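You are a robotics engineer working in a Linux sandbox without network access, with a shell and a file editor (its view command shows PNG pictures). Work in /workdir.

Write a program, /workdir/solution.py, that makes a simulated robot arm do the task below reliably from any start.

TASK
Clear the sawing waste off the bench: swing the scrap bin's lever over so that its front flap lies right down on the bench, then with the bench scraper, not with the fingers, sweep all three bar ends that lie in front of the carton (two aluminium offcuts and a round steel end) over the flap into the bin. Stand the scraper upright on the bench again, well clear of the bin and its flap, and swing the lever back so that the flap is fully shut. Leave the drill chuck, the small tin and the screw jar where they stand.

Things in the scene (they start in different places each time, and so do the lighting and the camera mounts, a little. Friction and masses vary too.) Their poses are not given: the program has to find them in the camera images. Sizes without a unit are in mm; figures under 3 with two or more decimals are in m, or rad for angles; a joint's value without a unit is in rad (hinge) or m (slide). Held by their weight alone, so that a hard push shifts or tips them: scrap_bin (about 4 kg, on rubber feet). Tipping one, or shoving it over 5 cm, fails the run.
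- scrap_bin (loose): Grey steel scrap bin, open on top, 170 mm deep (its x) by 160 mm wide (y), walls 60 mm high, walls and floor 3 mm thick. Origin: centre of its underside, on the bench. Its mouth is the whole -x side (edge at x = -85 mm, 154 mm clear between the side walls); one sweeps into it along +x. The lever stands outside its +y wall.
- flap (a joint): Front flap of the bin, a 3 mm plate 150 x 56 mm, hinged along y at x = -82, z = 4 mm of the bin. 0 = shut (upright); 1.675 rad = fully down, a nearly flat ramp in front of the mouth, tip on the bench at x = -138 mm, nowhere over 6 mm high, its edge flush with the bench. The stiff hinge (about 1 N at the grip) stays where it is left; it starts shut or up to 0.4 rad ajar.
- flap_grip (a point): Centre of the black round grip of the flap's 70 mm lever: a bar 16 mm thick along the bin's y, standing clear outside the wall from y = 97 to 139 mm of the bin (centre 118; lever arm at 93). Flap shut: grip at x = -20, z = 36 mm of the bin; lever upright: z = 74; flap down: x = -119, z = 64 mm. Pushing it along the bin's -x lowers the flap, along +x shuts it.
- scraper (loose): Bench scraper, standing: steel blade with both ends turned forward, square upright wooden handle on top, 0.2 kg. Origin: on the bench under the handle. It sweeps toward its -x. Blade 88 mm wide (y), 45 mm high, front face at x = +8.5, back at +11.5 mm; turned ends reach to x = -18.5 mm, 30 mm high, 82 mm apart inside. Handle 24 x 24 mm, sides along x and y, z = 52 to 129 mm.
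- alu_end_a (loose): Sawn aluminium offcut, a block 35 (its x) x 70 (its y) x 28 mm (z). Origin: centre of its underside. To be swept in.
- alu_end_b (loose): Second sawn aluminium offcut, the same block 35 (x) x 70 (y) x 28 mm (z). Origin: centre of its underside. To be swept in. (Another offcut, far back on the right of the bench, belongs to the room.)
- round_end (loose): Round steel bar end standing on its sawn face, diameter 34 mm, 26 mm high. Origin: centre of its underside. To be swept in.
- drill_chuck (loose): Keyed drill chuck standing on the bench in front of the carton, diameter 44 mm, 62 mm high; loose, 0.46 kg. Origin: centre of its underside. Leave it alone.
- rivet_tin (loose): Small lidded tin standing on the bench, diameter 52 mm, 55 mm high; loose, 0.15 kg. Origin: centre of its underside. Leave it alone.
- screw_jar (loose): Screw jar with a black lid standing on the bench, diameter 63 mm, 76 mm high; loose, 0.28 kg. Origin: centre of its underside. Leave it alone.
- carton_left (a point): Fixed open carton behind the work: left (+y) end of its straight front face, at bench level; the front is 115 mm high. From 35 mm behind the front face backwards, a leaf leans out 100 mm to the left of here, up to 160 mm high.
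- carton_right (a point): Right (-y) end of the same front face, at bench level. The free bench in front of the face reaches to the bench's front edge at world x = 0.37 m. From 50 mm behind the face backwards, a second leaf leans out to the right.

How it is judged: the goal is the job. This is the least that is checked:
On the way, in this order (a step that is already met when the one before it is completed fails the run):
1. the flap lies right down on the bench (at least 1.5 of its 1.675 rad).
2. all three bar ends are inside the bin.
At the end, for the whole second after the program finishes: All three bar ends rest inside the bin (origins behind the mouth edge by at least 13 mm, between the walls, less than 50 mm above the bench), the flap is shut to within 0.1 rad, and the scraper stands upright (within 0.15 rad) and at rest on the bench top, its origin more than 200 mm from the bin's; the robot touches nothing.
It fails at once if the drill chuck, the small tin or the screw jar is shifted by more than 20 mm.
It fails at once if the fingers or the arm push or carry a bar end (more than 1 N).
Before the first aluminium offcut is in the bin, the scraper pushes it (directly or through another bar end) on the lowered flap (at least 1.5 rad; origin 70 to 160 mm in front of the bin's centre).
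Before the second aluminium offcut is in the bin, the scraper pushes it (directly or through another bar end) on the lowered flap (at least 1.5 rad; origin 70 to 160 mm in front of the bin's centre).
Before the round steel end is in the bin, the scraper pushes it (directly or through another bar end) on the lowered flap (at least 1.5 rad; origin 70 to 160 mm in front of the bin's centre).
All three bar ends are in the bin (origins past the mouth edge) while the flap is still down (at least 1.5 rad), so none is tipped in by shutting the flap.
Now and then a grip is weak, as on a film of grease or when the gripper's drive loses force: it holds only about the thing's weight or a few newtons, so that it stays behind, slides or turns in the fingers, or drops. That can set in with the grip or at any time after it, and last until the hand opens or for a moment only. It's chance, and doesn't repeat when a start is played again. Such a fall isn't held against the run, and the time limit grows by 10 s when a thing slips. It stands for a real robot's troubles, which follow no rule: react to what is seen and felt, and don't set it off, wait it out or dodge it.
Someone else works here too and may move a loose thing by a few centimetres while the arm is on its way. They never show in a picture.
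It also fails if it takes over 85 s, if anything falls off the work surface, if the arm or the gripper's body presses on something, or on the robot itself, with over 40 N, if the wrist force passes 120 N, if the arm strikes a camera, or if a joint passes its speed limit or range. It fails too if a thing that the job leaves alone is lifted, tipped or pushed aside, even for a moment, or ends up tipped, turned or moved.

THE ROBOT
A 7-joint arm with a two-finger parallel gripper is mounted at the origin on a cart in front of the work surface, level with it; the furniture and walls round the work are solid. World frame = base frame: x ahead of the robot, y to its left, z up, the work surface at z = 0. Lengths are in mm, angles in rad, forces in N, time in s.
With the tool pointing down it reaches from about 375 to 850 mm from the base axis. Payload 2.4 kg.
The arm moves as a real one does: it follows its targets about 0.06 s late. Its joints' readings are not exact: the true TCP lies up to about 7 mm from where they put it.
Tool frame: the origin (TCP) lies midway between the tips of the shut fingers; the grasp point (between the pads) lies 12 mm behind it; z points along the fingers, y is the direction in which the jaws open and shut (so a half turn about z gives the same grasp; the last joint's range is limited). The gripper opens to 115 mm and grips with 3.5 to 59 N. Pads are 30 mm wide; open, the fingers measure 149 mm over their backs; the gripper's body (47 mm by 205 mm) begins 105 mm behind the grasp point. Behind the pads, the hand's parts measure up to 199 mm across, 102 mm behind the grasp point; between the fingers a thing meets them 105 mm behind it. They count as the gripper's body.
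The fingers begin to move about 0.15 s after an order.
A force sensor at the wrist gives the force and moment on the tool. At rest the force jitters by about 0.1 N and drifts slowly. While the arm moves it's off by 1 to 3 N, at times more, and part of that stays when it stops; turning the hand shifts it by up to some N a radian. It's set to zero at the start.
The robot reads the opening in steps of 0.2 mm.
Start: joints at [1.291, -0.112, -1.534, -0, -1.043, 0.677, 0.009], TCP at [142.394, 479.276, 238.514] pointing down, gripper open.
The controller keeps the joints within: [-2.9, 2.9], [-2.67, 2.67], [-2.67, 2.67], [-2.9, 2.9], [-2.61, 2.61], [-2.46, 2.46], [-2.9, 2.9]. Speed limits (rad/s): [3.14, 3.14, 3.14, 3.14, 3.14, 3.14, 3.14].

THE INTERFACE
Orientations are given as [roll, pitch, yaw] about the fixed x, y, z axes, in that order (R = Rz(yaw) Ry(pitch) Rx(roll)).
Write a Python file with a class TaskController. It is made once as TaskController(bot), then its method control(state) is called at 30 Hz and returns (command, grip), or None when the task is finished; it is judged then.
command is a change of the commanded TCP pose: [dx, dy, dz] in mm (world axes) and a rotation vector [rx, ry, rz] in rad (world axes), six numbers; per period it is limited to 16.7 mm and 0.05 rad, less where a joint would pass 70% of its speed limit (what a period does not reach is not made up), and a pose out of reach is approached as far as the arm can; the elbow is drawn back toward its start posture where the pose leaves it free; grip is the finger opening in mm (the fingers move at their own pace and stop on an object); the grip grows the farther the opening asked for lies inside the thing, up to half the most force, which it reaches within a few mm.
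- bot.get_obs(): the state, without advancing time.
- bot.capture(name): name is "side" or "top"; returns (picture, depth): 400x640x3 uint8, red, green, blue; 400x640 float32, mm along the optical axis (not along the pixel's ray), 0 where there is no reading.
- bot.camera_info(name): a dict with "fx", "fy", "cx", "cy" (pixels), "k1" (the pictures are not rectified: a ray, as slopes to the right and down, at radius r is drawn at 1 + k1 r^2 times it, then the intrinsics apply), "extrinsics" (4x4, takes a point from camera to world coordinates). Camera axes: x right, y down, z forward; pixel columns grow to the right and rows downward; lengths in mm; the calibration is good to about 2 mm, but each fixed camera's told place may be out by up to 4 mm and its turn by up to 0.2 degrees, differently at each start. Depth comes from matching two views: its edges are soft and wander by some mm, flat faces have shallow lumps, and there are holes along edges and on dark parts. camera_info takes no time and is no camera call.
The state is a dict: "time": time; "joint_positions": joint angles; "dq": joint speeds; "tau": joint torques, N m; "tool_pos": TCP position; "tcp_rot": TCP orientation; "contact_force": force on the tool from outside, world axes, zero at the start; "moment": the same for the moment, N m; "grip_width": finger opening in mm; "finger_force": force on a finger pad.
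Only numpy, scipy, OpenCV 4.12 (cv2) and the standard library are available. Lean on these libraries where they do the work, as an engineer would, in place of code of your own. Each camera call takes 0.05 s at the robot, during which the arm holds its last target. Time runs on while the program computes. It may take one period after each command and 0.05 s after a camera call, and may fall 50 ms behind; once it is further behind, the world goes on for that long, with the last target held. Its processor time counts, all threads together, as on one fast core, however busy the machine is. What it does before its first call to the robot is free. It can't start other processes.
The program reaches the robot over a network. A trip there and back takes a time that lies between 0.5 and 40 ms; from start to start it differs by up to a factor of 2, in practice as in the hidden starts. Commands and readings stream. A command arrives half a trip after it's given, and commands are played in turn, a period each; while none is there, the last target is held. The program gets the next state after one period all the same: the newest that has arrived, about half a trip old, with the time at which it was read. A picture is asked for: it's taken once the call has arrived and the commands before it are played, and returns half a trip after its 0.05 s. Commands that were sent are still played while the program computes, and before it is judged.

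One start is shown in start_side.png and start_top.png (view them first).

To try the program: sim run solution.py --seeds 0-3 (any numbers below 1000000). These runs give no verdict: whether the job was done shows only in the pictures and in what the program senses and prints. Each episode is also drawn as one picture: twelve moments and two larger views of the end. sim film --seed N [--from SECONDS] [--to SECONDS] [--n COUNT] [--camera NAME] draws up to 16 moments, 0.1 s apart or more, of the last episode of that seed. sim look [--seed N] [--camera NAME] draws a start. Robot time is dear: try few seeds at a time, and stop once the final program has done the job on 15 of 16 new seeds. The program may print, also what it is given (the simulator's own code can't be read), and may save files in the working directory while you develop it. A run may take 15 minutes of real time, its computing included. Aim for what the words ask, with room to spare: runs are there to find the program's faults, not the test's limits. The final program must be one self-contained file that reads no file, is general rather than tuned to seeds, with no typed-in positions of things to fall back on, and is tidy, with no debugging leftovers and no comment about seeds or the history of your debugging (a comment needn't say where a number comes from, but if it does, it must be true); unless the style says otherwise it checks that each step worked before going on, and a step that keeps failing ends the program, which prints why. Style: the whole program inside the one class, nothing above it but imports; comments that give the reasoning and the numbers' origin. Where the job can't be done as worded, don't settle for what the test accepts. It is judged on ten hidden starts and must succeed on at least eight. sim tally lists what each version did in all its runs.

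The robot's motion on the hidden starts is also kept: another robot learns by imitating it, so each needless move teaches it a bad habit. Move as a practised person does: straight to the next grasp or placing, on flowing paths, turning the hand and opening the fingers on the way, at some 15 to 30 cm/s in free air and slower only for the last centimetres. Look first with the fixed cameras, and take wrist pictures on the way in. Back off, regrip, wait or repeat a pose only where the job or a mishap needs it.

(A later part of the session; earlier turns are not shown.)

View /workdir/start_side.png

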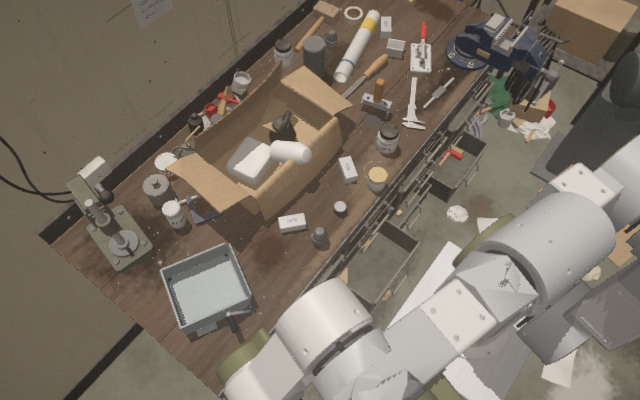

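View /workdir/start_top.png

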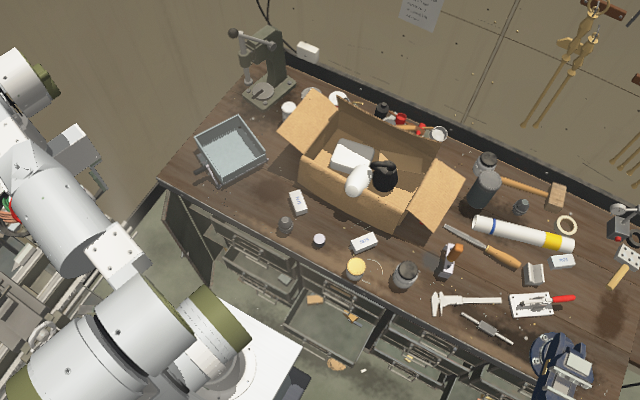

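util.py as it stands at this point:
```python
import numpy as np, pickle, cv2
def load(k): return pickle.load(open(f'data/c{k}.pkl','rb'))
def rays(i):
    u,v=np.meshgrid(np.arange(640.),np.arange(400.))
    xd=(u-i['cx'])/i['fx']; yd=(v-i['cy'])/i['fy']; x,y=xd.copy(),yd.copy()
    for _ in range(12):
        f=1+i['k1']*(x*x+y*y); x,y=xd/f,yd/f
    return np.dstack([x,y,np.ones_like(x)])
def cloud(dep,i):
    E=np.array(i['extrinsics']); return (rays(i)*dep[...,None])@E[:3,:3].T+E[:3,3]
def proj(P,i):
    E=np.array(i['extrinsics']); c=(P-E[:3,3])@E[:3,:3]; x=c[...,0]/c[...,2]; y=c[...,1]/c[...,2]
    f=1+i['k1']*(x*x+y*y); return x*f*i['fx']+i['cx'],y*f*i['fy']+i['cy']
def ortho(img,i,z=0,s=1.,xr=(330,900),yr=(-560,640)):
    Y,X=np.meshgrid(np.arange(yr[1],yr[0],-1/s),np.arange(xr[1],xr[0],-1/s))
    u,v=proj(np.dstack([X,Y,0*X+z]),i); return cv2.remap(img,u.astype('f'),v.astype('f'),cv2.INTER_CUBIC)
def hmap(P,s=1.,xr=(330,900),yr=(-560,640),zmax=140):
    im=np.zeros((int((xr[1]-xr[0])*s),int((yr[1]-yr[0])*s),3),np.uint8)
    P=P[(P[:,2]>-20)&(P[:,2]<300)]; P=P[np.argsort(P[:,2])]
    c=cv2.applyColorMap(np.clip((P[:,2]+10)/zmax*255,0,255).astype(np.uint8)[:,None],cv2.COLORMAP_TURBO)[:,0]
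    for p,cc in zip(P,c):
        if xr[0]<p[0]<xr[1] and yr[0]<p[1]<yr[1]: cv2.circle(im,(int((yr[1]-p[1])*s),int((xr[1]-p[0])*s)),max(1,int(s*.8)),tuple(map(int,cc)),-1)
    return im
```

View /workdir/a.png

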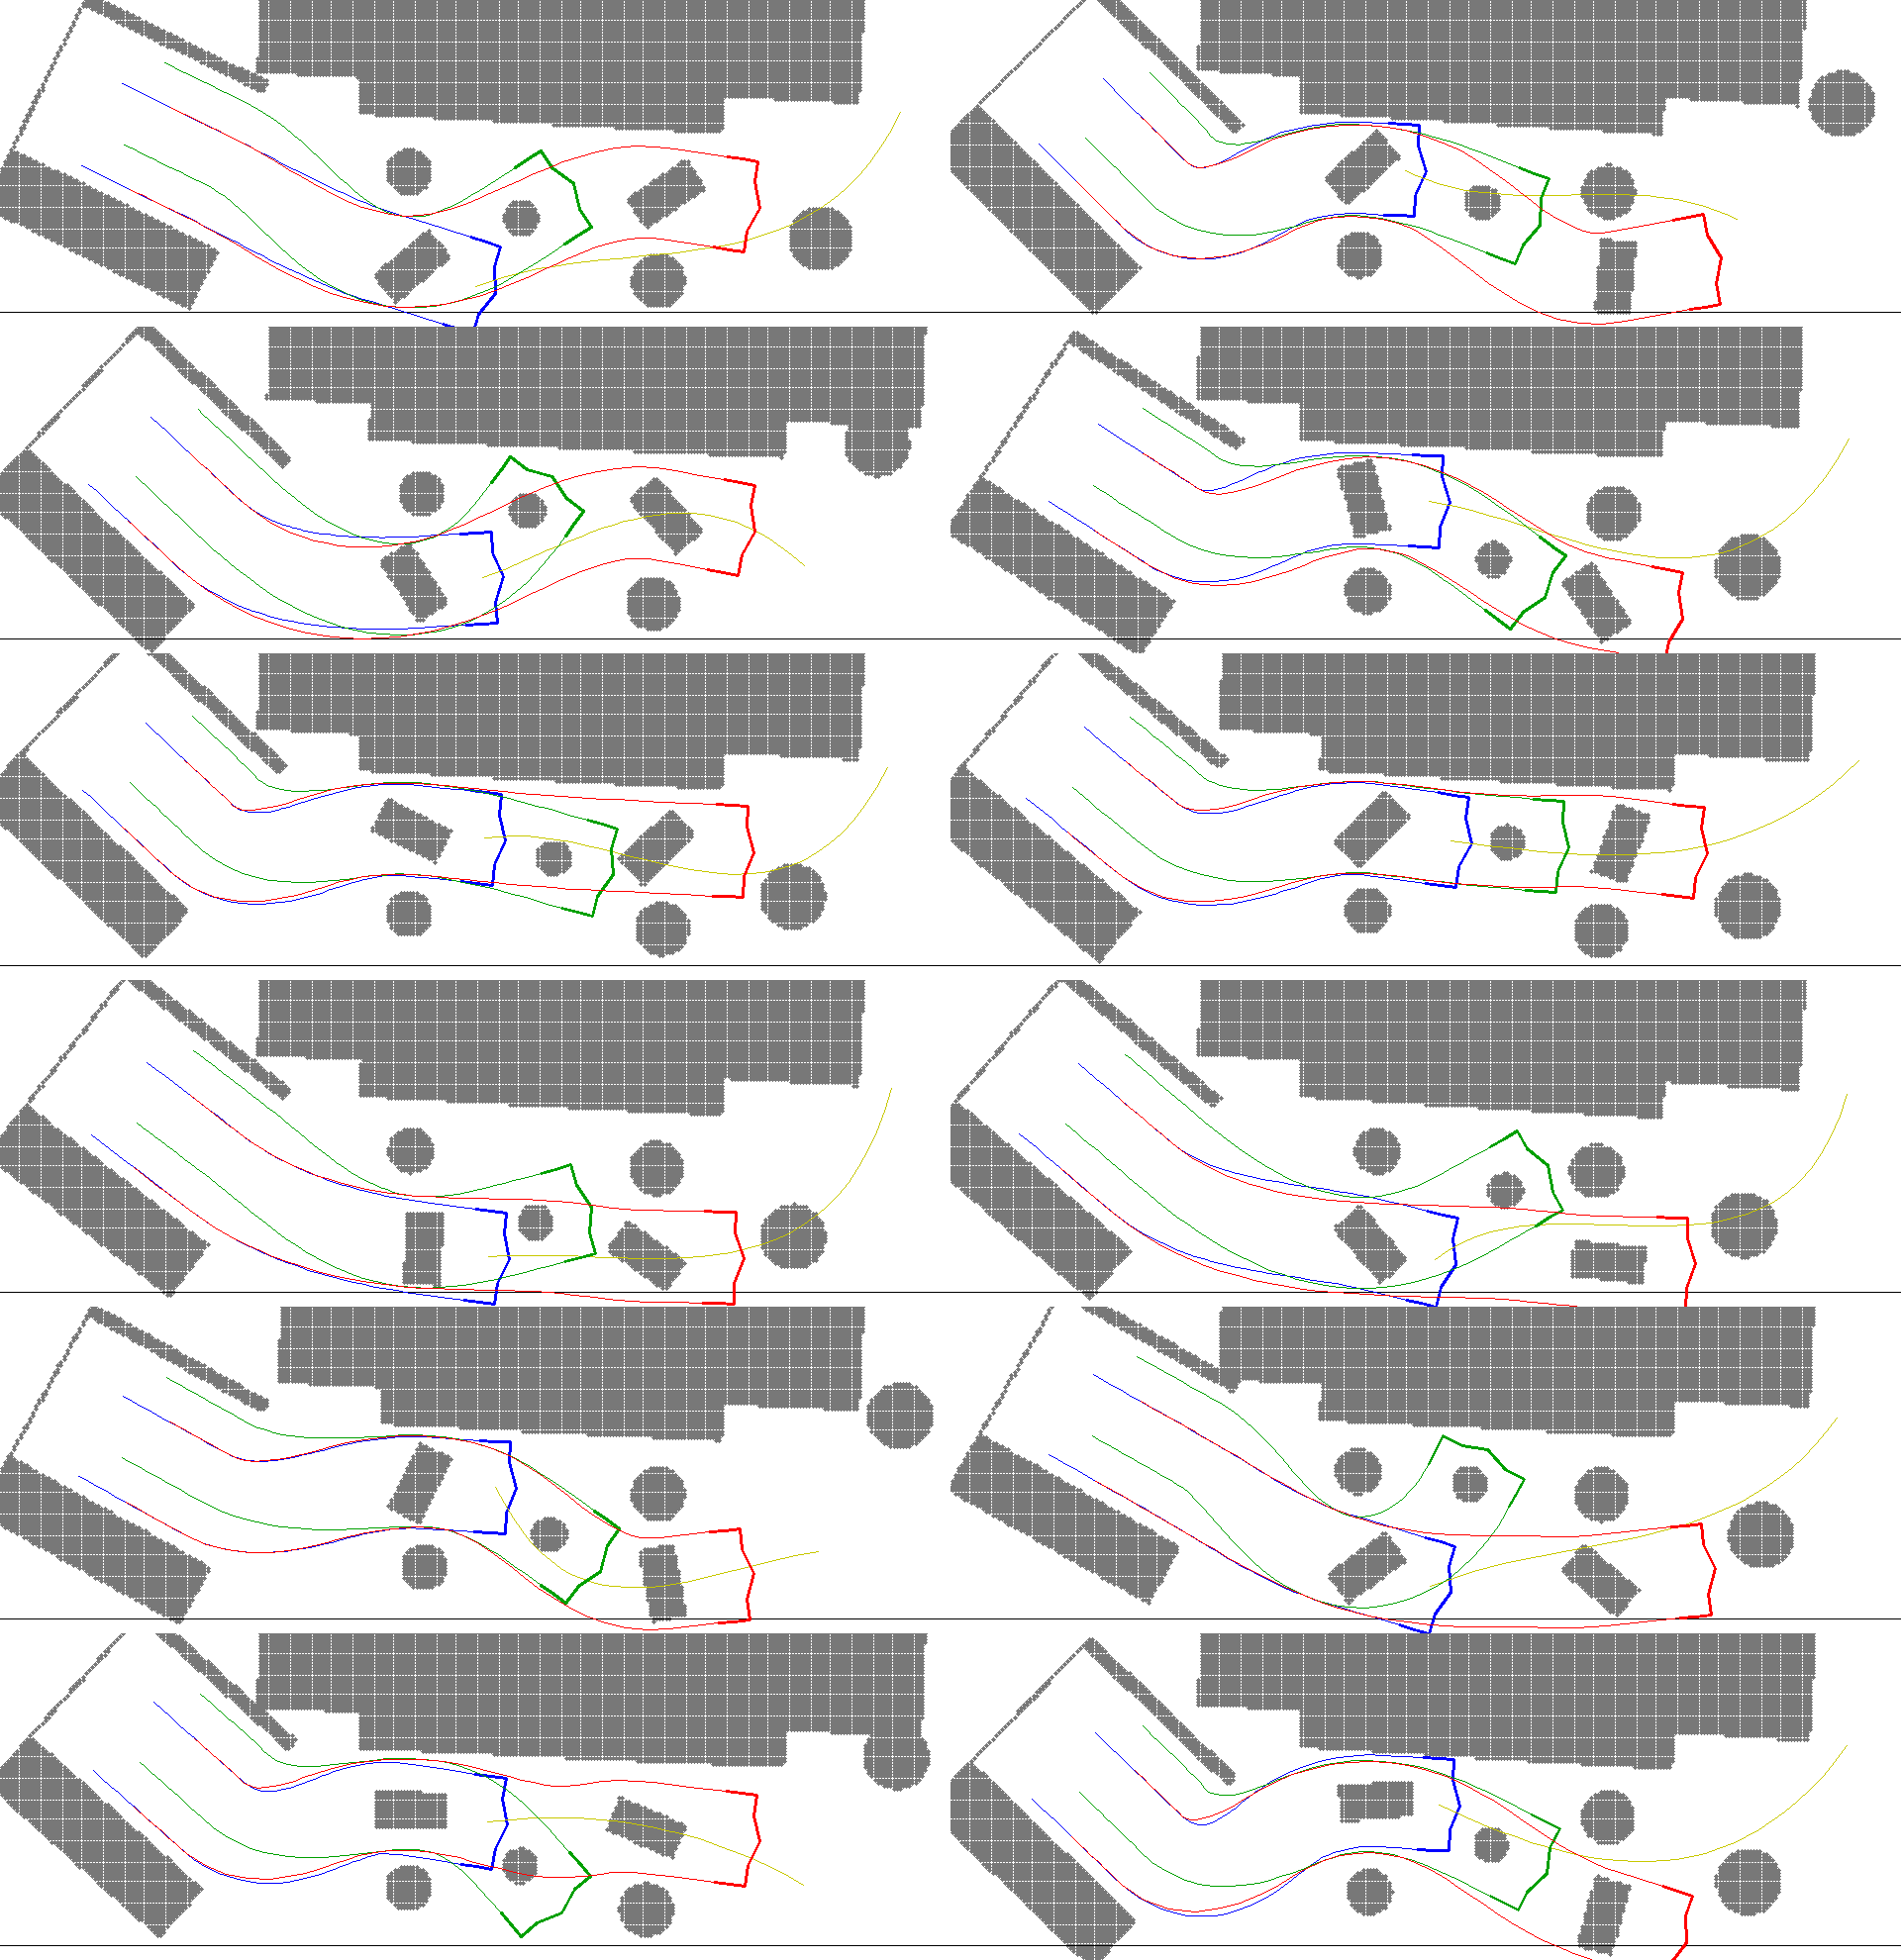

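```bash
cd /workdir; mkdir -p logs; cat > devtail.py <<'E'

import pickle, os, inspect
Base=TaskController
np.set_printoptions(linewidth=200,precision=1,suppress=True)
class TaskController(Base):
    def __init__(s,bot):
        s.log=[]; s.shots=[]; s.ev=[]; super().__init__(bot)
    def say(s,*a): print('%.1f'%s.state['time'],*a)
    def make_view(s,c,p,d):
        s.shots.append((s.state['time'],c.name,p,d,c.rotation,c.position,c.info,s.pose.copy(),s.hold)); return super().make_view(c,p,d)
    def follow(s,*a,**k):
        t=s.state['time']; who=inspect.currentframe().f_back.f_code.co_name; s.fm=0
        r=yield from super().follow(*a,**k); s.ev.append((t,s.state['time'],who,r,s.fm))
        if not r: s.say('  touch in',who,s.pose[:3],'f %.1f'%s.fm)
        return r
    def flap_angle(s,v,b,lever_only=False):
        r=super().flap_angle(v,b,lever_only)
        if not lever_only: s.say('flap %.2f n%.0f'%r)
        return r
    def update_bin(s,v):
        b=s.bin.copy(); super().update_bin(v)
        if (b!=s.bin).any(): s.say('BIN MOVED',(s.bin-b)*[1,1,1,57])
    def refind_scraper(s,*a):
        b=s.scraper.copy(); super().refind_scraper(*a); s.say('scraper',s.scraper*[1,1,1,57],(s.scraper-b)*[1,1,1,57])
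    def held_scraper_error(s,v):
        e=super().held_scraper_error(v); s.say('held',None if e is None else e*[1,1,1,57],'hold',s.hold,'w %.1f ff %.1f'%(s.state['grip_width'],s.state['finger_force'])); return e
    def update_things(s,v):
        b=dict(s.bystanders); super().update_things(v)
        s.say(*[k[0]+(('IN'+str(np.round(np.r_[s.to_local(s.bin,p[:2]),57.3*s.wrap(2*(p[3]-s.bin[3]))/2]))) if s.in_bin(k,p) else str(np.round(p*[1,1,1,57]))) for k,p in s.bar_ends],*['MOVED '+k+str(s.bystanders[k]-b[k]) for k in b if (b[k]!=s.bystanders[k]).any()])
    def control(s,st):
        s.fm=max(getattr(s,'fm',0),np.linalg.norm(s.force))
        try: r=super().control(st)
        except Exception:
            import traceback; print(traceback.format_exc()); r=None
        s.log.append(np.r_[st['time'],s.pose,st['tool_pos'],st['contact_force'],s.force,st['grip_width'],st['finger_force'],st['moment'],s.opening])
        if r is None:
            v=s.look(); s.say('END',*['%s %s'%(k,(s.fit(v,k,p)[0]-p)[:2]) for k,p in list(s.bys0.items())+[('bin',s.bin0)]])
            print('   ',' '.join('%s:%.1f'%(e[2][:5],e[4]) for e in s.ev))
            name='logs/%d_%d.pkl'%(round(s.bin0[0]),round(s.bin0[1])); print(name)
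            pickle.dump(dict(log=np.array(s.log),shots=s.shots,ev=s.ev,bin=s.bin,bys=s.bys0,carton=s.carton),open(name,'wb'))
        return r
    def survey(s):
        s.bin0=np.zeros(4); s.bys0={}
        super().survey(); s.bys0=dict(s.bystanders); s.bin0=s.bin.copy()
E
cat > mk.sh <<'E'
cat parts/*.py > solution.py; cat solution.py devtail.py > dev.py
E
sh mk.sh; sim run dev.py --seeds 0
```

```text
seed 0: ran (49.18 s, 0.5 s of it while the program computed)
  peaks (forces smoothed over 0.04 s; joint_speed as a share of its limit): {'wrist_N': 8.23, 'joint_speed': 0.37}
  printed:
    0.1 flap 0.28 n168
    6.0   touch in swing_lever [388.4 320.8  46.2] f 4.0
    9.2 flap 1.68 n81
    9.2 b[ 403. -180.   -1.   85.] b[507.  63.   0.  41.] r[473. -51.   1.   0.]
    9.2 scraper [ 459.1 -298.4    0.   111.3] [-0.1 -1.4  0.   3.1]
    13.0 b[ 403. -181.   -0.   85.] b[507.  63.  -1.  41.] r[474. -50.   0.   0.]
    13.0 held [ 1.5  0.8 -0.9 -0.7] hold [ 0.  0. 72.] w 23.9 ff 25.5
    21.3 b[ 404. -180.    0.   85.] bIN[ 23.  29. -25.] r[474. -51.   0.   0.]
    21.3 held [ 0.1  1.  -4.6 -1.9] hold [-1.1 -0.3 72.6] w 23.9 ff 25.5
    29.9 b[ 403. -179.    0.   86.] bIN[ 22.  29. -27.] rIN[-15.  -9. -45.]
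    29.9 held [ 1.4 -2.1 -6.5 -0.4] hold [-1.1 -0.2 75.8] w 23.9 ff 29.5
    40.8 bIN[-45.  23.   2.] bIN[ 28.  38. -21.] rIN[ -9.  -7. -45.]
    40.8 held [ 1.7  1.3 -2.1  0.3] hold [-2.1  1.5 80.3] w 23.9 ff 29.5
    41.8   touch in put_down [481.4 -12.9  81.7] f 5.9
    46.9   touch in swing_lever [459.6 391.4  23.4] f 5.5
    47.6 flap 0.00 n144
    47.6 END jar [0.8 0.4] tin [-0.9  0.8] chuck [0.7 1.3] bin [ 0.8 -1. ]
        trave:3.2 swing:2.5 swing:4.0 trave:6.1 grasp:2.6 carry:4.2 sweep:4.3 carry:3.4 sweep:6.0 carry:5.0 sweep:5.1 carry:5.0 put_d:5.9 trave:2.6 swing:2.1 swing:5.5 trave:7.1
    logs/565_321.pkl
seed 0 drawn, picture: /workdir/pics/film_14_0.png
1 run
```

View /workdir/pics/film_14_0.png

```bash
cd /workdir; cat > pl.py <<'E'
import pickle,sys,cv2,numpy as np
from util import proj
D=pickle.load(open(sys.argv[1],'rb')); L=D['log']; t=L[:,0]
t0,t1=(float(sys.argv[2]),float(sys.argv[3])) if len(sys.argv)>2 else (0,t[-1])
W=1900
def panel(Y,lo,hi,name,h=200):
    im=np.full((h,W,3),255,np.uint8)
    for s in range(int(t0),int(t1)+1):
        x=int((s-t0)/(t1-t0)*W); cv2.line(im,(x,0),(x,h),(225,225,225)); cv2.putText(im,str(s),(x,h-3),0,.35,(0,0,0))
    y0=int(hi/(hi-lo)*h); cv2.line(im,(0,y0),(W,y0),(150,150,150))
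    for y,c in zip(Y.T,((0,0,255),(0,150,0),(255,0,0))): cv2.polylines(im,[np.int32(np.c_[(t-t0)/(t1-t0)*W,(hi-y)/(hi-lo)*h])],False,c)
    cv2.putText(im,'%s %g..%g'%(name,lo,hi),(5,15),0,.5,(0,0,0)); im[0]=0; return im
del_=np.stack([np.interp(t-.1,t,L[:,i]) for i in (1,2,3)],1)
v=np.linalg.norm(np.gradient(L[:,6:9],t,axis=0),axis=1)
cv2.imwrite('a.png',np.vstack([panel(np.c_[v,L[:,3]],0,320,'speed,z'),panel(L[:,6:9]-del_,-10,10,'err'),panel(L[:,9:12],-15,15,'F'),panel(L[:,12:15],-8,8,'Fhp'),panel(L[:,15:17],0,65,'w,ff'),panel(L[:,17:20],-1,1,'M')]))
o=[]
for (tt,n,p,d,R,c,i,pose,hold) in D['shots'][2:]:
    E=np.eye(4);E[:3,:3]=R;E[:3,3]=c; u,v=proj(np.r_[pose[:2],40],dict(i,extrinsics=E))
    im=cv2.resize(cv2.getRectSubPix(np.ascontiguousarray(p[...,::-1]),(105,105),(float(u),float(v))),None,fx=3,fy=3,interpolation=cv2.INTER_CUBIC); cv2.putText(im,'%.1f %s'%(tt,n),(5,15),0,.5,(0,255,255)); o.append(im)
o+=[o[0]*0]*(-len(o)%6); cv2.imwrite('b.png',np.vstack([np.hstack(o[i:i+6]) for i in range(0,len(o),6)]))
E
python3 pl.py logs/565_321.pkl
```

View /workdir/a.png

View /workdir/b.png

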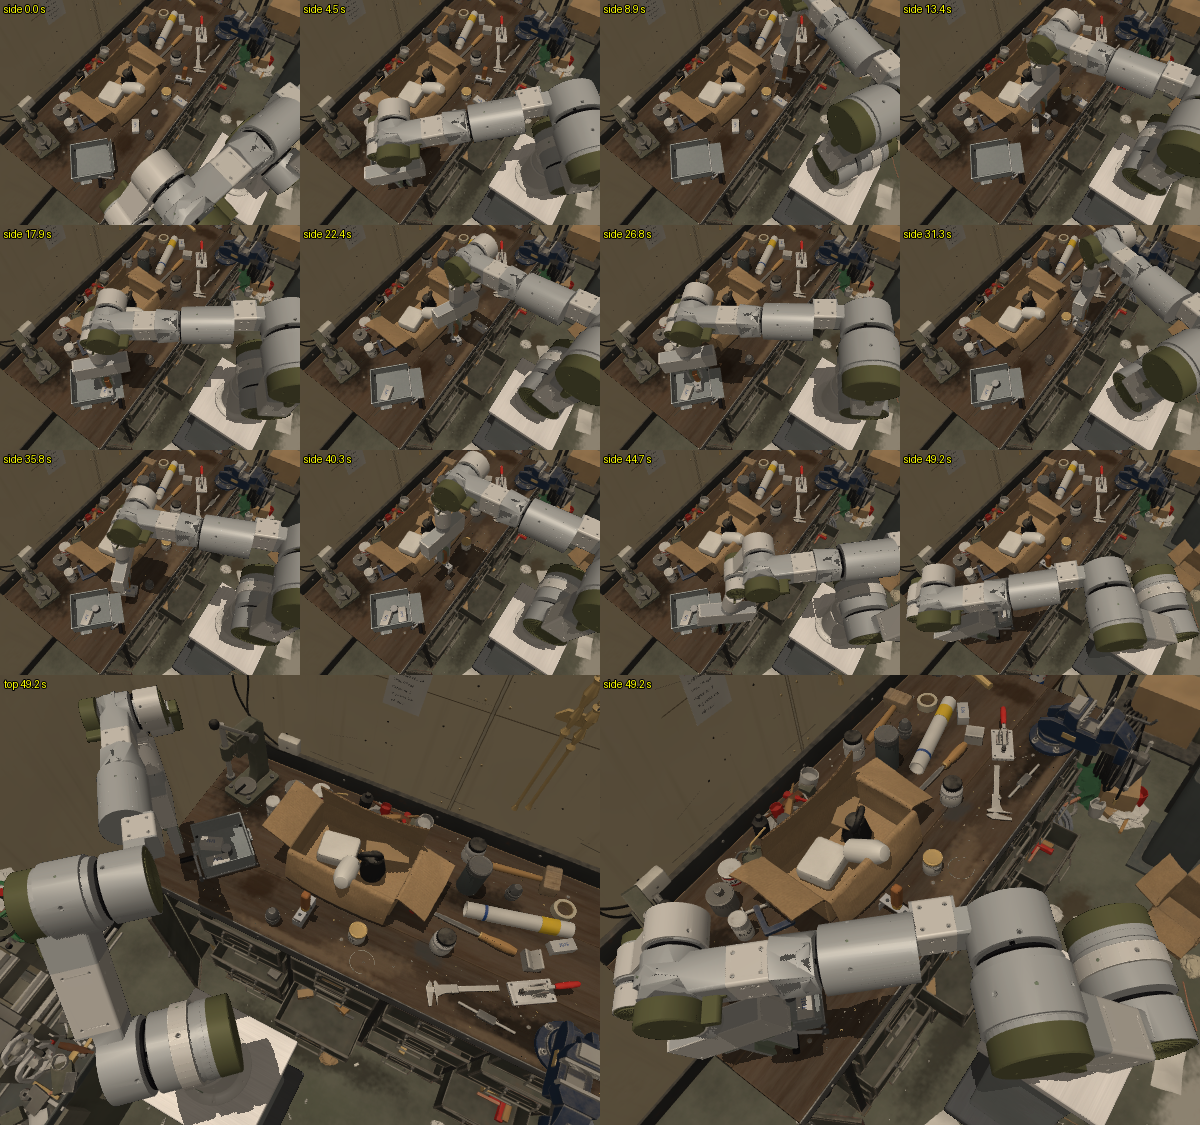

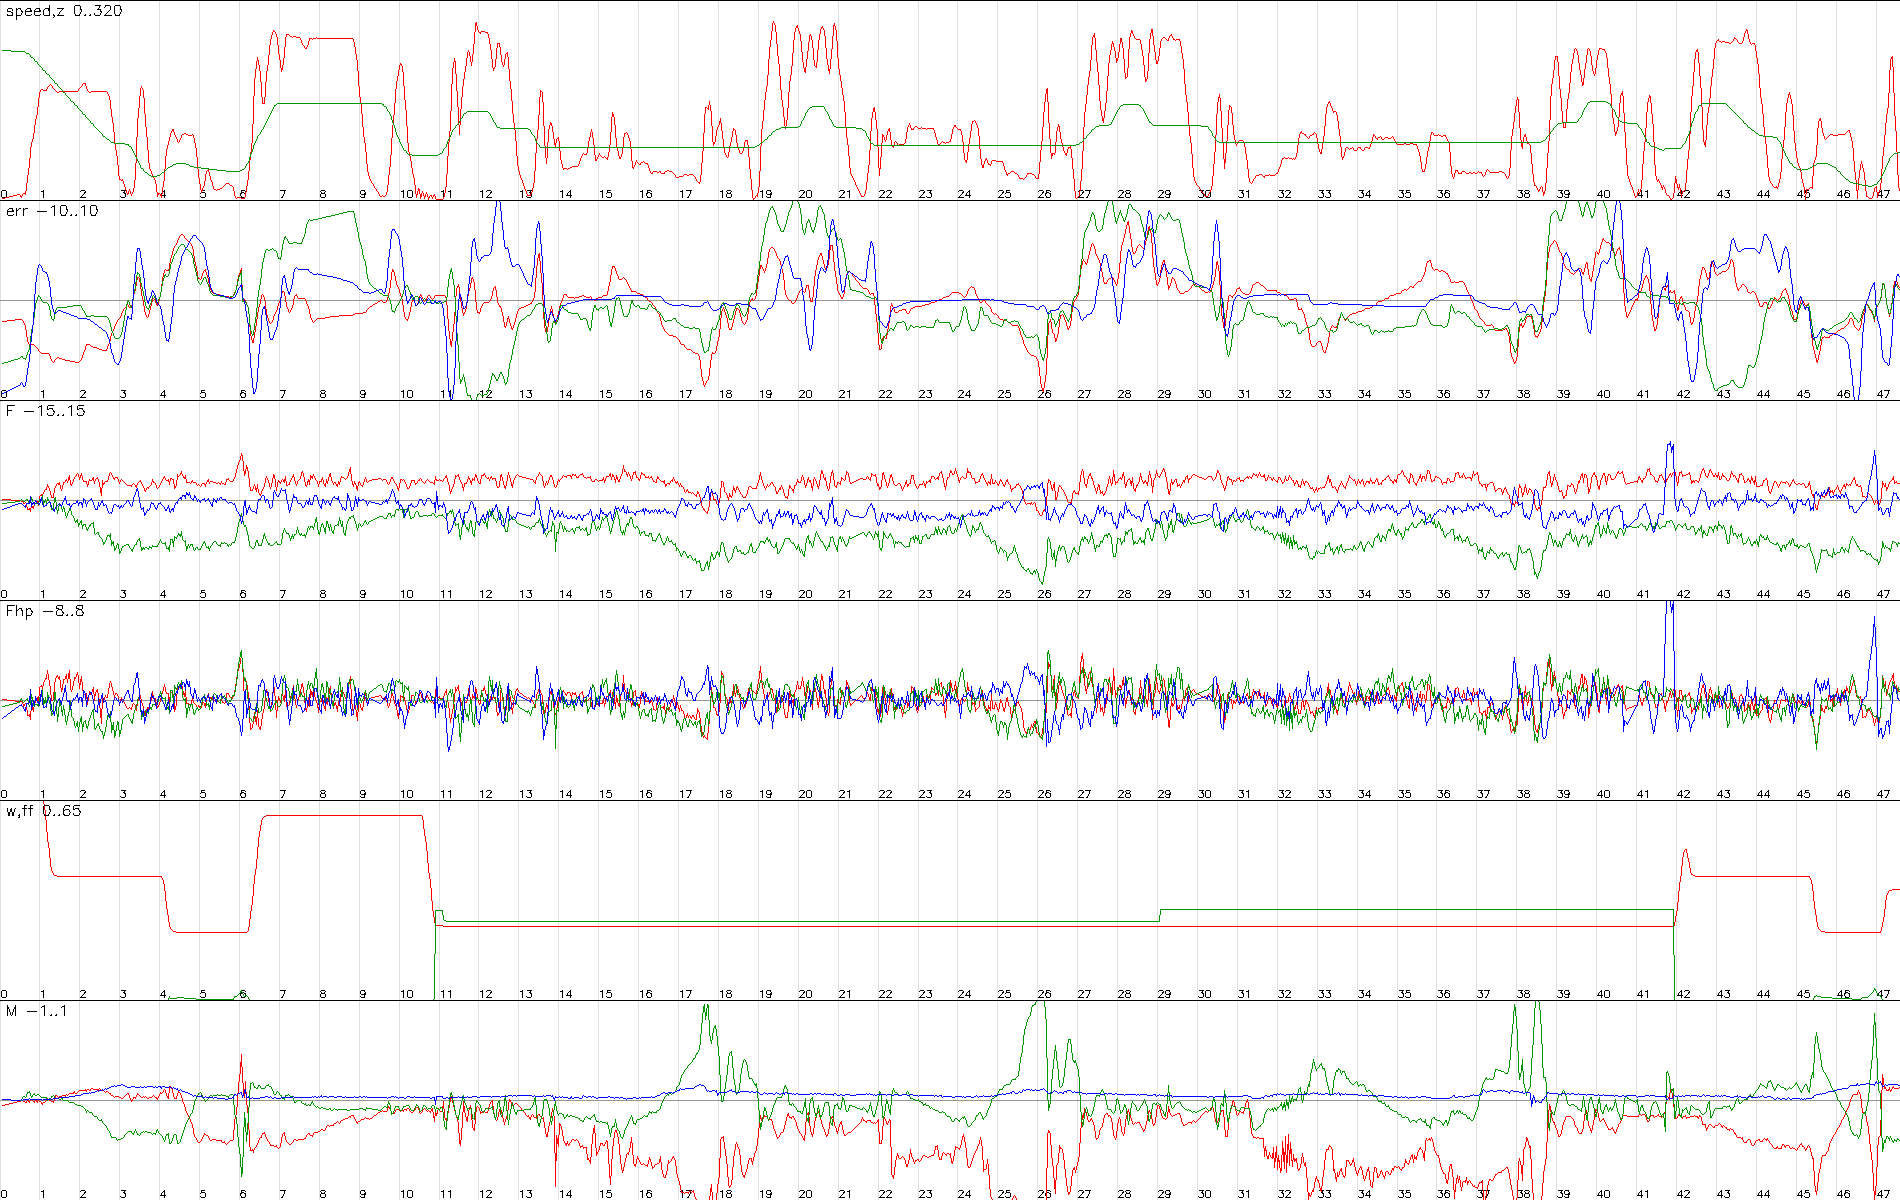

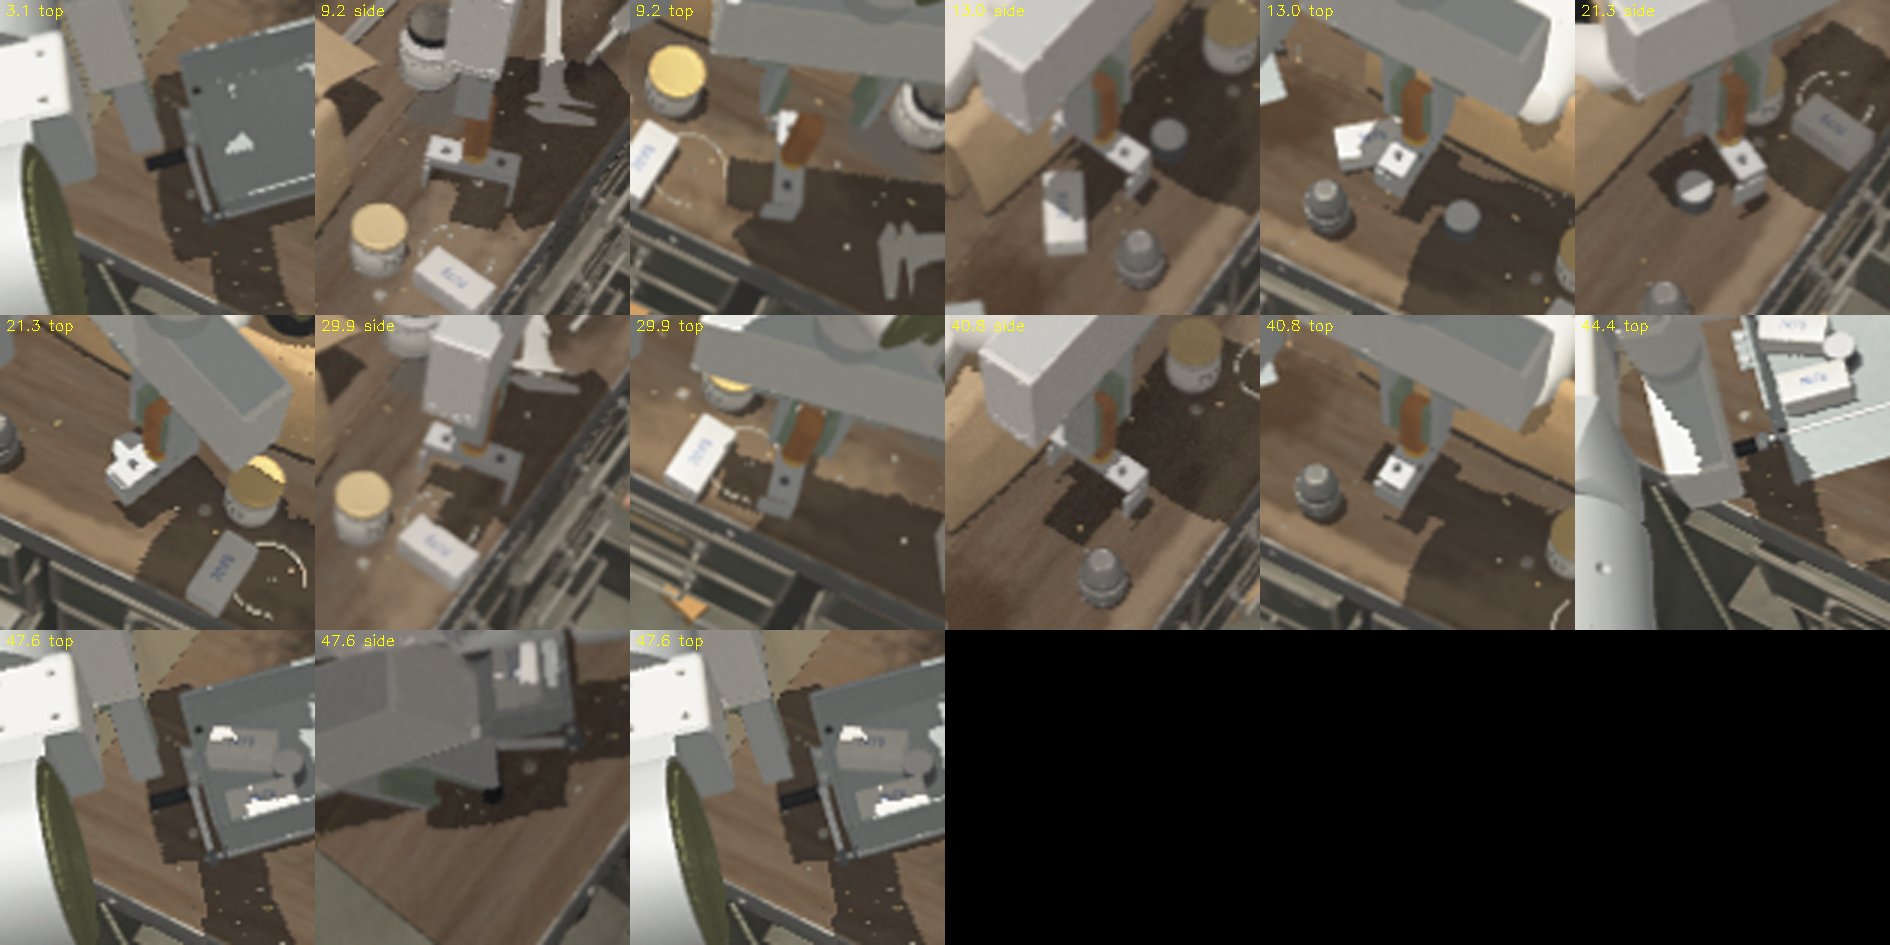

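```bash
cd /workdir; cat > pb.py <<'E'
import pickle,sys,numpy as np,solution
T=solution.TaskController;np.set_printoptions(linewidth=200,precision=1,suppress=True)
D=pickle.load(open(sys.argv[1],'rb')); L=D['log']; b=D['bin']
for a in sys.argv[2:]:
  t0,t1,k=map(float,a.split(','))
  for r in L[(L[:,0]>t0)&(L[:,0]<t1)][::int(k)]:
    z=np.r_[0,0,0,b[3]]
    print('%.2f'%r[0],T.to_local(b,r[1:4]),T.to_local(b,r[6:9]),'h %.0f'%np.degrees(r[4]-b[3]),'F',T.to_local(z,r[9:12]),'M',10*T.to_local(z,r[17:20]),r[15:17])
  print()
E
python3 pb.py logs/565_321.pkl 15.8,19,4 24.2,27,4 5.2,6.4,3 46.2,47.2,3; sim film --seed 0 --from 24.5 --to 26.8 --n 12 --camera top
```

```text
15.82 [-165.6  -38.4   83.6] [-166.5  -44.8   84.1] h 61 F [ 0.3 -4.  -1.8] M [-3.8  1.5  0.1] [23.9 25.5]
15.95 [-163.1  -30.9   83.6] [-164.9  -37.5   84. ] h 56 F [-0.4 -5.2 -1.7] M [-5.9  2.9  0.2] [23.9 25.5]
16.08 [-159.9  -23.5   83.6] [-162.6  -30.    84. ] h 52 F [-0.5 -6.4 -1.7] M [-5.9  3.2  0.3] [23.9 25.5]
16.22 [-157.1  -17.6   83.6] [-159.6  -22.6   84. ] h 47 F [-1.3 -6.2 -1.7] M [-5.9  3.5  0.3] [23.9 25.5]
16.35 [-154.3  -12.3   83.6] [-157.3  -16.5   84. ] h 42 F [-1.9 -6.6 -1.6] M [-5.7  4.   0.3] [23.9 25.5]
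16.48 [-150.9   -7.2   83.6] [-155.1  -10.9   84. ] h 37 F [-1.3 -6.4 -2.1] M [-5.3  3.7  0.4] [23.9 25.5]
16.62 [-147.2   -2.5   83.6] [-153.3   -5.4   83.6] h 32 F [-2.9 -6.6 -1.8] M [-5.3  5.3  0.8] [23.9 25.5]
16.75 [-143.1    1.9   83.6] [-150.1   -0.3   83.3] h 27 F [-2.4 -6.  -1.8] M [-4.   4.6  0.7] [23.9 25.5]
16.88 [-139.1    5.7   83.6] [-146.1    4.1   83.1] h 22 F [-2.3 -7.1 -2.1] M [-3.6  4.5  0.8] [23.9 25.5]
17.02 [-134.8    9.2   83.6] [-142.6    7.8   83.1] h 17 F [-3.9 -6.9 -0.9] M [-4.8  6.9  1. ] [23.9 25.5]
17.15 [-130.2   12.2   83.6] [-138.9   11.3   83.1] h 12 F [-4.4 -6.5 -0.1] M [-4.6  8.6  1.1] [23.9 25.5]
17.28 [-125.4   14.9   83.6] [-134.6   14.4   83. ] h 7 F [-5.  -6.7 -0.6] M [-4.1  8.9  1.2] [23.9 25.5]
17.42 [-121.1   16.7   83.6] [-130.    17.1   82.9] h 3 F [-5.8 -6.7 -1.2] M [-4.  10.   1.3] [23.9 25.5]
17.55 [-109.7   17.1   83.6] [-126.4   18.9   83. ] h 2 F [-6.8 -7.1 -0.3] M [-4.7 12.9  1.5] [23.9 25.5]
17.68 [-91.8  17.2  83.6] [-114.8   19.2   83.4] h 2 F [-8.1 -5.7  0.9] M [-3.2 14.5  1.2] [23.9 25.5]
17.82 [-79.2  17.3  83.6] [-94.5  19.   82.7] h 1 F [-4.4 -6.8  1.5] M [-2.1 10.   0.9] [23.9 25.5]
17.95 [-67.2  17.3  83.6] [-81.7  18.8  82.6] h 1 F [-6.  -5.4  0.9] M [-2.3 11.9  0.9] [23.9 25.5]
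18.08 [-55.2  17.4  83.6] [-65.4  17.9  83. ] h 1 F [-2.5 -6.5 -2.9] M [-2.8  2.5  0.7] [23.9 25.5]
18.22 [-43.2  17.5  83.6] [-54.4  18.   83.2] h 1 F [-5.7 -6.8 -1.5] M [-2.9  6.8  0.8] [23.9 25.5]
18.35 [-31.3  17.6  83.6] [-43.3  18.1  83.1] h 1 F [-5.3 -6.7 -0.7] M [-2.5  8.1  0.9] [23.9 25.5]
18.48 [-19.3  17.6  83.6] [-29.2  17.8  83.3] h 0 F [-4.  -6.9 -3.2] M [-2.8  3.6  0.8] [23.9 25.5]
18.62 [-7.8 17.7 83.6] [-19.   18.2  83.2] h 0 F [-5.3 -5.8 -1.3] M [-2.7  8.1  0.8] [23.9 25.5]
18.75 [-3.2 17.7 83.6] [-6.8 18.1 83.1] h 0 F [-4.3 -6.8 -0.7] M [-2.7  6.1  0.9] [23.9 25.5]
18.88 [-4.9 17.7 84.4] [-2.6 18.2 82.7] h 0 F [-4.3 -6.8 -1.9] M [-3.   5.3  0.7] [23.9 25.5]

24.21 [-180.5  -85.7   86.8] [-185.4  -95.1   86.8] h 59 F [-0.3 -5.2 -2.4] M [-5.2  2.1  0.4] [23.9 25.5]
24.34 [-172.2  -71.5   86.8] [-179.7  -85.2   86.8] h 56 F [-1.1 -6.2 -1.5] M [-6.2  2.7  0.3] [23.9 25.5]
24.48 [-165.8  -61.4   86.8] [-171.7  -70.5   86.8] h 53 F [-1.2 -5.  -2.3] M [-4.7  2.4  0.4] [23.9 25.5]
24.61 [-161.1  -54.4   86.8] [-165.4  -60.2   86.8] h 48 F [-0.  -5.8 -1.9] M [-4.7  2.2  0.4] [23.9 25.5]
24.74 [-155.9  -47.7   86.8] [-161.3  -53.4   86.8] h 44 F [-2.3 -5.5 -2.3] M [-4.9  3.4  0.3] [23.9 25.5]
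24.88 [-150.1  -41.5   86.8] [-157.1  -46.9   86.8] h 39 F [-2.6 -6.2 -0.8] M [-7.3  7.5  0.4] [23.9 25.5]
25.01 [-143.9  -35.8   86.8] [-151.5  -40.6   86.8] h 34 F [-4.1 -7.2 -1.1] M [-7.   8.1  0.5] [23.9 25.5]
25.14 [-139.1  -31.9   86.8] [-145.6  -34.9   86.6] h 29 F [-4.  -7.1 -0.3] M [-6.7  8.5  0.5] [23.9 25.5]
25.27 [-134.3  -28.4   86.8] [-141.1  -31.    86.5] h 24 F [-4.2 -7.7 -0.2] M [-6.9  9.1  0.7] [23.9 25.5]
25.41 [-129.2  -25.4   86.8] [-136.3  -27.4   86.4] h 19 F [-3.4 -6.1 -1.5] M [-5.4  8.1  0.8] [23.9 25.5]
25.54 [-123.9  -22.9   86.8] [-131.7  -24.4   86.3] h 14 F [-5.  -8.1 -0.7] M [-6.7 11.1  0.8] [23.9 25.5]
25.68 [-118.4  -20.8   86.8] [-128.2  -21.7   86.3] h 9 F [-7.4 -7.4  1.6] M [-7.1 16.7  1. ] [24.  25.5]
25.81 [-112.9  -19.3   86.8] [-123.5  -19.2   86.1] h 5 F [-8.2 -7.3  1.6] M [-5.6 17.5  0.9] [24.  25.5]
25.94 [-106.7  -18.6   86.8] [-118.3  -17.6   86. ] h 2 F [-8.1 -7.5  1.9] M [-4.5 17.9  1. ] [24.  25.5]
26.07 [-91.4 -18.5  86.8] [-112.9  -16.5   86.1] h 2 F [-10.3  -7.    2.3] M [-3.5 20.8  1.1] [24.  25.5]
26.21 [-78.7 -18.4  86.8] [-96.2 -16.7  85.9] h 1 F [-7.5 -6.5 -2.9] M [-2.4 12.8  0.9] [23.9 25.5]
26.34 [-66.8 -18.3  86.8] [-78.6 -17.7  85.8] h 1 F [-4.4 -7.1 -2.5] M [-2.9  5.   0.7] [23.9 25.5]
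26.48 [-54.8 -18.3  86.8] [-68.4 -17.2  85.8] h 1 F [-5.9 -6.1 -2.2] M [-1.7  7.8  0.8] [23.9 25.5]
26.61 [-42.9 -18.2  86.8] [-53.6 -18.   86.5] h 0 F [-3.8 -6.  -2. ] M [-2.5  4.5  0.7] [23.9 25.5]
26.74 [-32.9 -18.2  86.8] [-43.4 -17.7  86.4] h 0 F [-6.6 -6.5 -1. ] M [-2.7 10.1  0.9] [23.9 25.5]
26.88 [-31.4 -18.2  86.9] [-32.6 -17.8  86.1] h 0 F [-4.8 -6.  -0.8] M [-2.2  8.   0.8] [23.9 25.5]

5.22 [-115.9  124.    49.8] [-112.1  123.6   53.3] h 0 F [-2.7 -7.2  0.3] M [-2.5  2.7  0.2] [22.   0.2]
5.32 [-117.2  124.    49. ] [-115.   123.9   50.8] h 0 F [-2.7 -6.7 -0.9] M [-2.5  3.   0.2] [22.   0.2]
5.42 [-118.5  124.    48.2] [-116.5  123.9   49.6] h 0 F [-2.7 -6.2 -0.4] M [-2.6  3.1  0.3] [22.   0.2]
5.52 [-120.1  124.    47.4] [-117.9  123.9   48.7] h 0 F [-3.2 -6.6  0.3] M [-2.6  3.2  0.2] [22.   0.2]
5.62 [-122.4  124.    46.7] [-119.6  124.    47.7] h 0 F [-2.8 -6.1  0.1] M [-2.7  3.3  0.1] [22.   0.2]
5.72 [-124.8  124.    46.1] [-122.   124.    46.9] h 0 F [-2.7 -7.2 -0.5] M [-2.8  3.2  0.1] [22.   0.2]
5.82 [-127.3  124.    45.5] [-124.3  124.    46.3] h 0 F [-2.5 -6.5 -0.5] M [-2.5  3.2  0.2] [22.   0.2]
5.92 [-129.5  124.    45. ] [-125.6  124.    46. ] h 0 F [-0.7 -6.7 -1.4] M [-2.2 -0.4  0.5] [22.   1.1]
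6.02 [-125.6  123.9   46.5] [-125.7  123.9   46.3] h -0 F [ 2.5 -6.1 -2.6] M [-1.9 -6.3  0.7] [22.   2.3]
6.12 [-125.1  123.9   50.1] [-125.7  123.9   46.5] h -0 F [-0.2 -5.4 -0.2] M [-0.7 -1.1  0.8] [22.   1.1]
6.22 [-124.8  123.9   60.5] [-126.2  123.9   47.6] h -0 F [-1.  -7.  -1.3] M [-2.4 -0.   0.3] [22.5  0.8]
6.32 [-128.   123.9   77.5] [-130.3  124.4   52.2] h 0 F [-4.1 -6.1 -1.7] M [-2.3  4.7  0.3] [31.6  0. ]

46.23 [-31.  124.   34.2] [-40.5 124.5  37.4] h 0 F [-3.9 -6.4  1.2] M [-1.7  0.1  1.2] [22.   0.4]
46.33 [-27.6 124.   29.2] [-33.5 124.4  29. ] h 0 F [-3.2 -6.6 -1.2] M [-2.  -1.3  1.4] [22.   0.4]
46.43 [-26.3 124.   27. ] [-30.3 124.5  19.9] h 0 F [-1.8 -6.2 -1.8] M [-2.  -2.8  1.4] [22.   0.3]
46.53 [-25.6 124.   25.7] [-29.9 124.6  16. ] h 0 F [-3.3 -6.6 -1.6] M [-2.1 -2.9  1.6] [22.   0.3]
46.63 [-24.9 124.   24.3] [-28.3 124.4  19.7] h 0 F [-4.1 -6.7 -0.9] M [-1.9 -1.5  1.6] [22.   0.4]
46.73 [-24.2 124.   23. ] [-25.6 124.1  23.6] h 0 F [-5.2 -5.8 -0.1] M [-1.9 -0.2  1.6] [22.   0.7]
46.83 [-23.2 124.   21.6] [-25.3 124.1  23.5] h 0 F [-5.2 -6.4  2.8] M [-1.9  3.7  1.7] [22.   1.5]
46.93 [-25.5 124.1  23.6] [-25.4 124.1  23.2] h 0 F [-6.3 -6.1  5.8] M [-1.4 10.1  1.6] [22.   2.9]
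47.03 [-26.3 124.1  27.2] [-26.3 124.1  21.7] h 0 F [-6.5 -6.2  1.7] M [-1.6  5.9  1.6] [22.   2.1]
47.13 [-24.8 124.1  36.5] [-25.6 124.2  22.9] h 0 F [-5.3 -6.3 -1.3] M [-2.1 -1.3  1.6] [22.5  0.4]

picture: /workdir/pics/part_0_0.png
```

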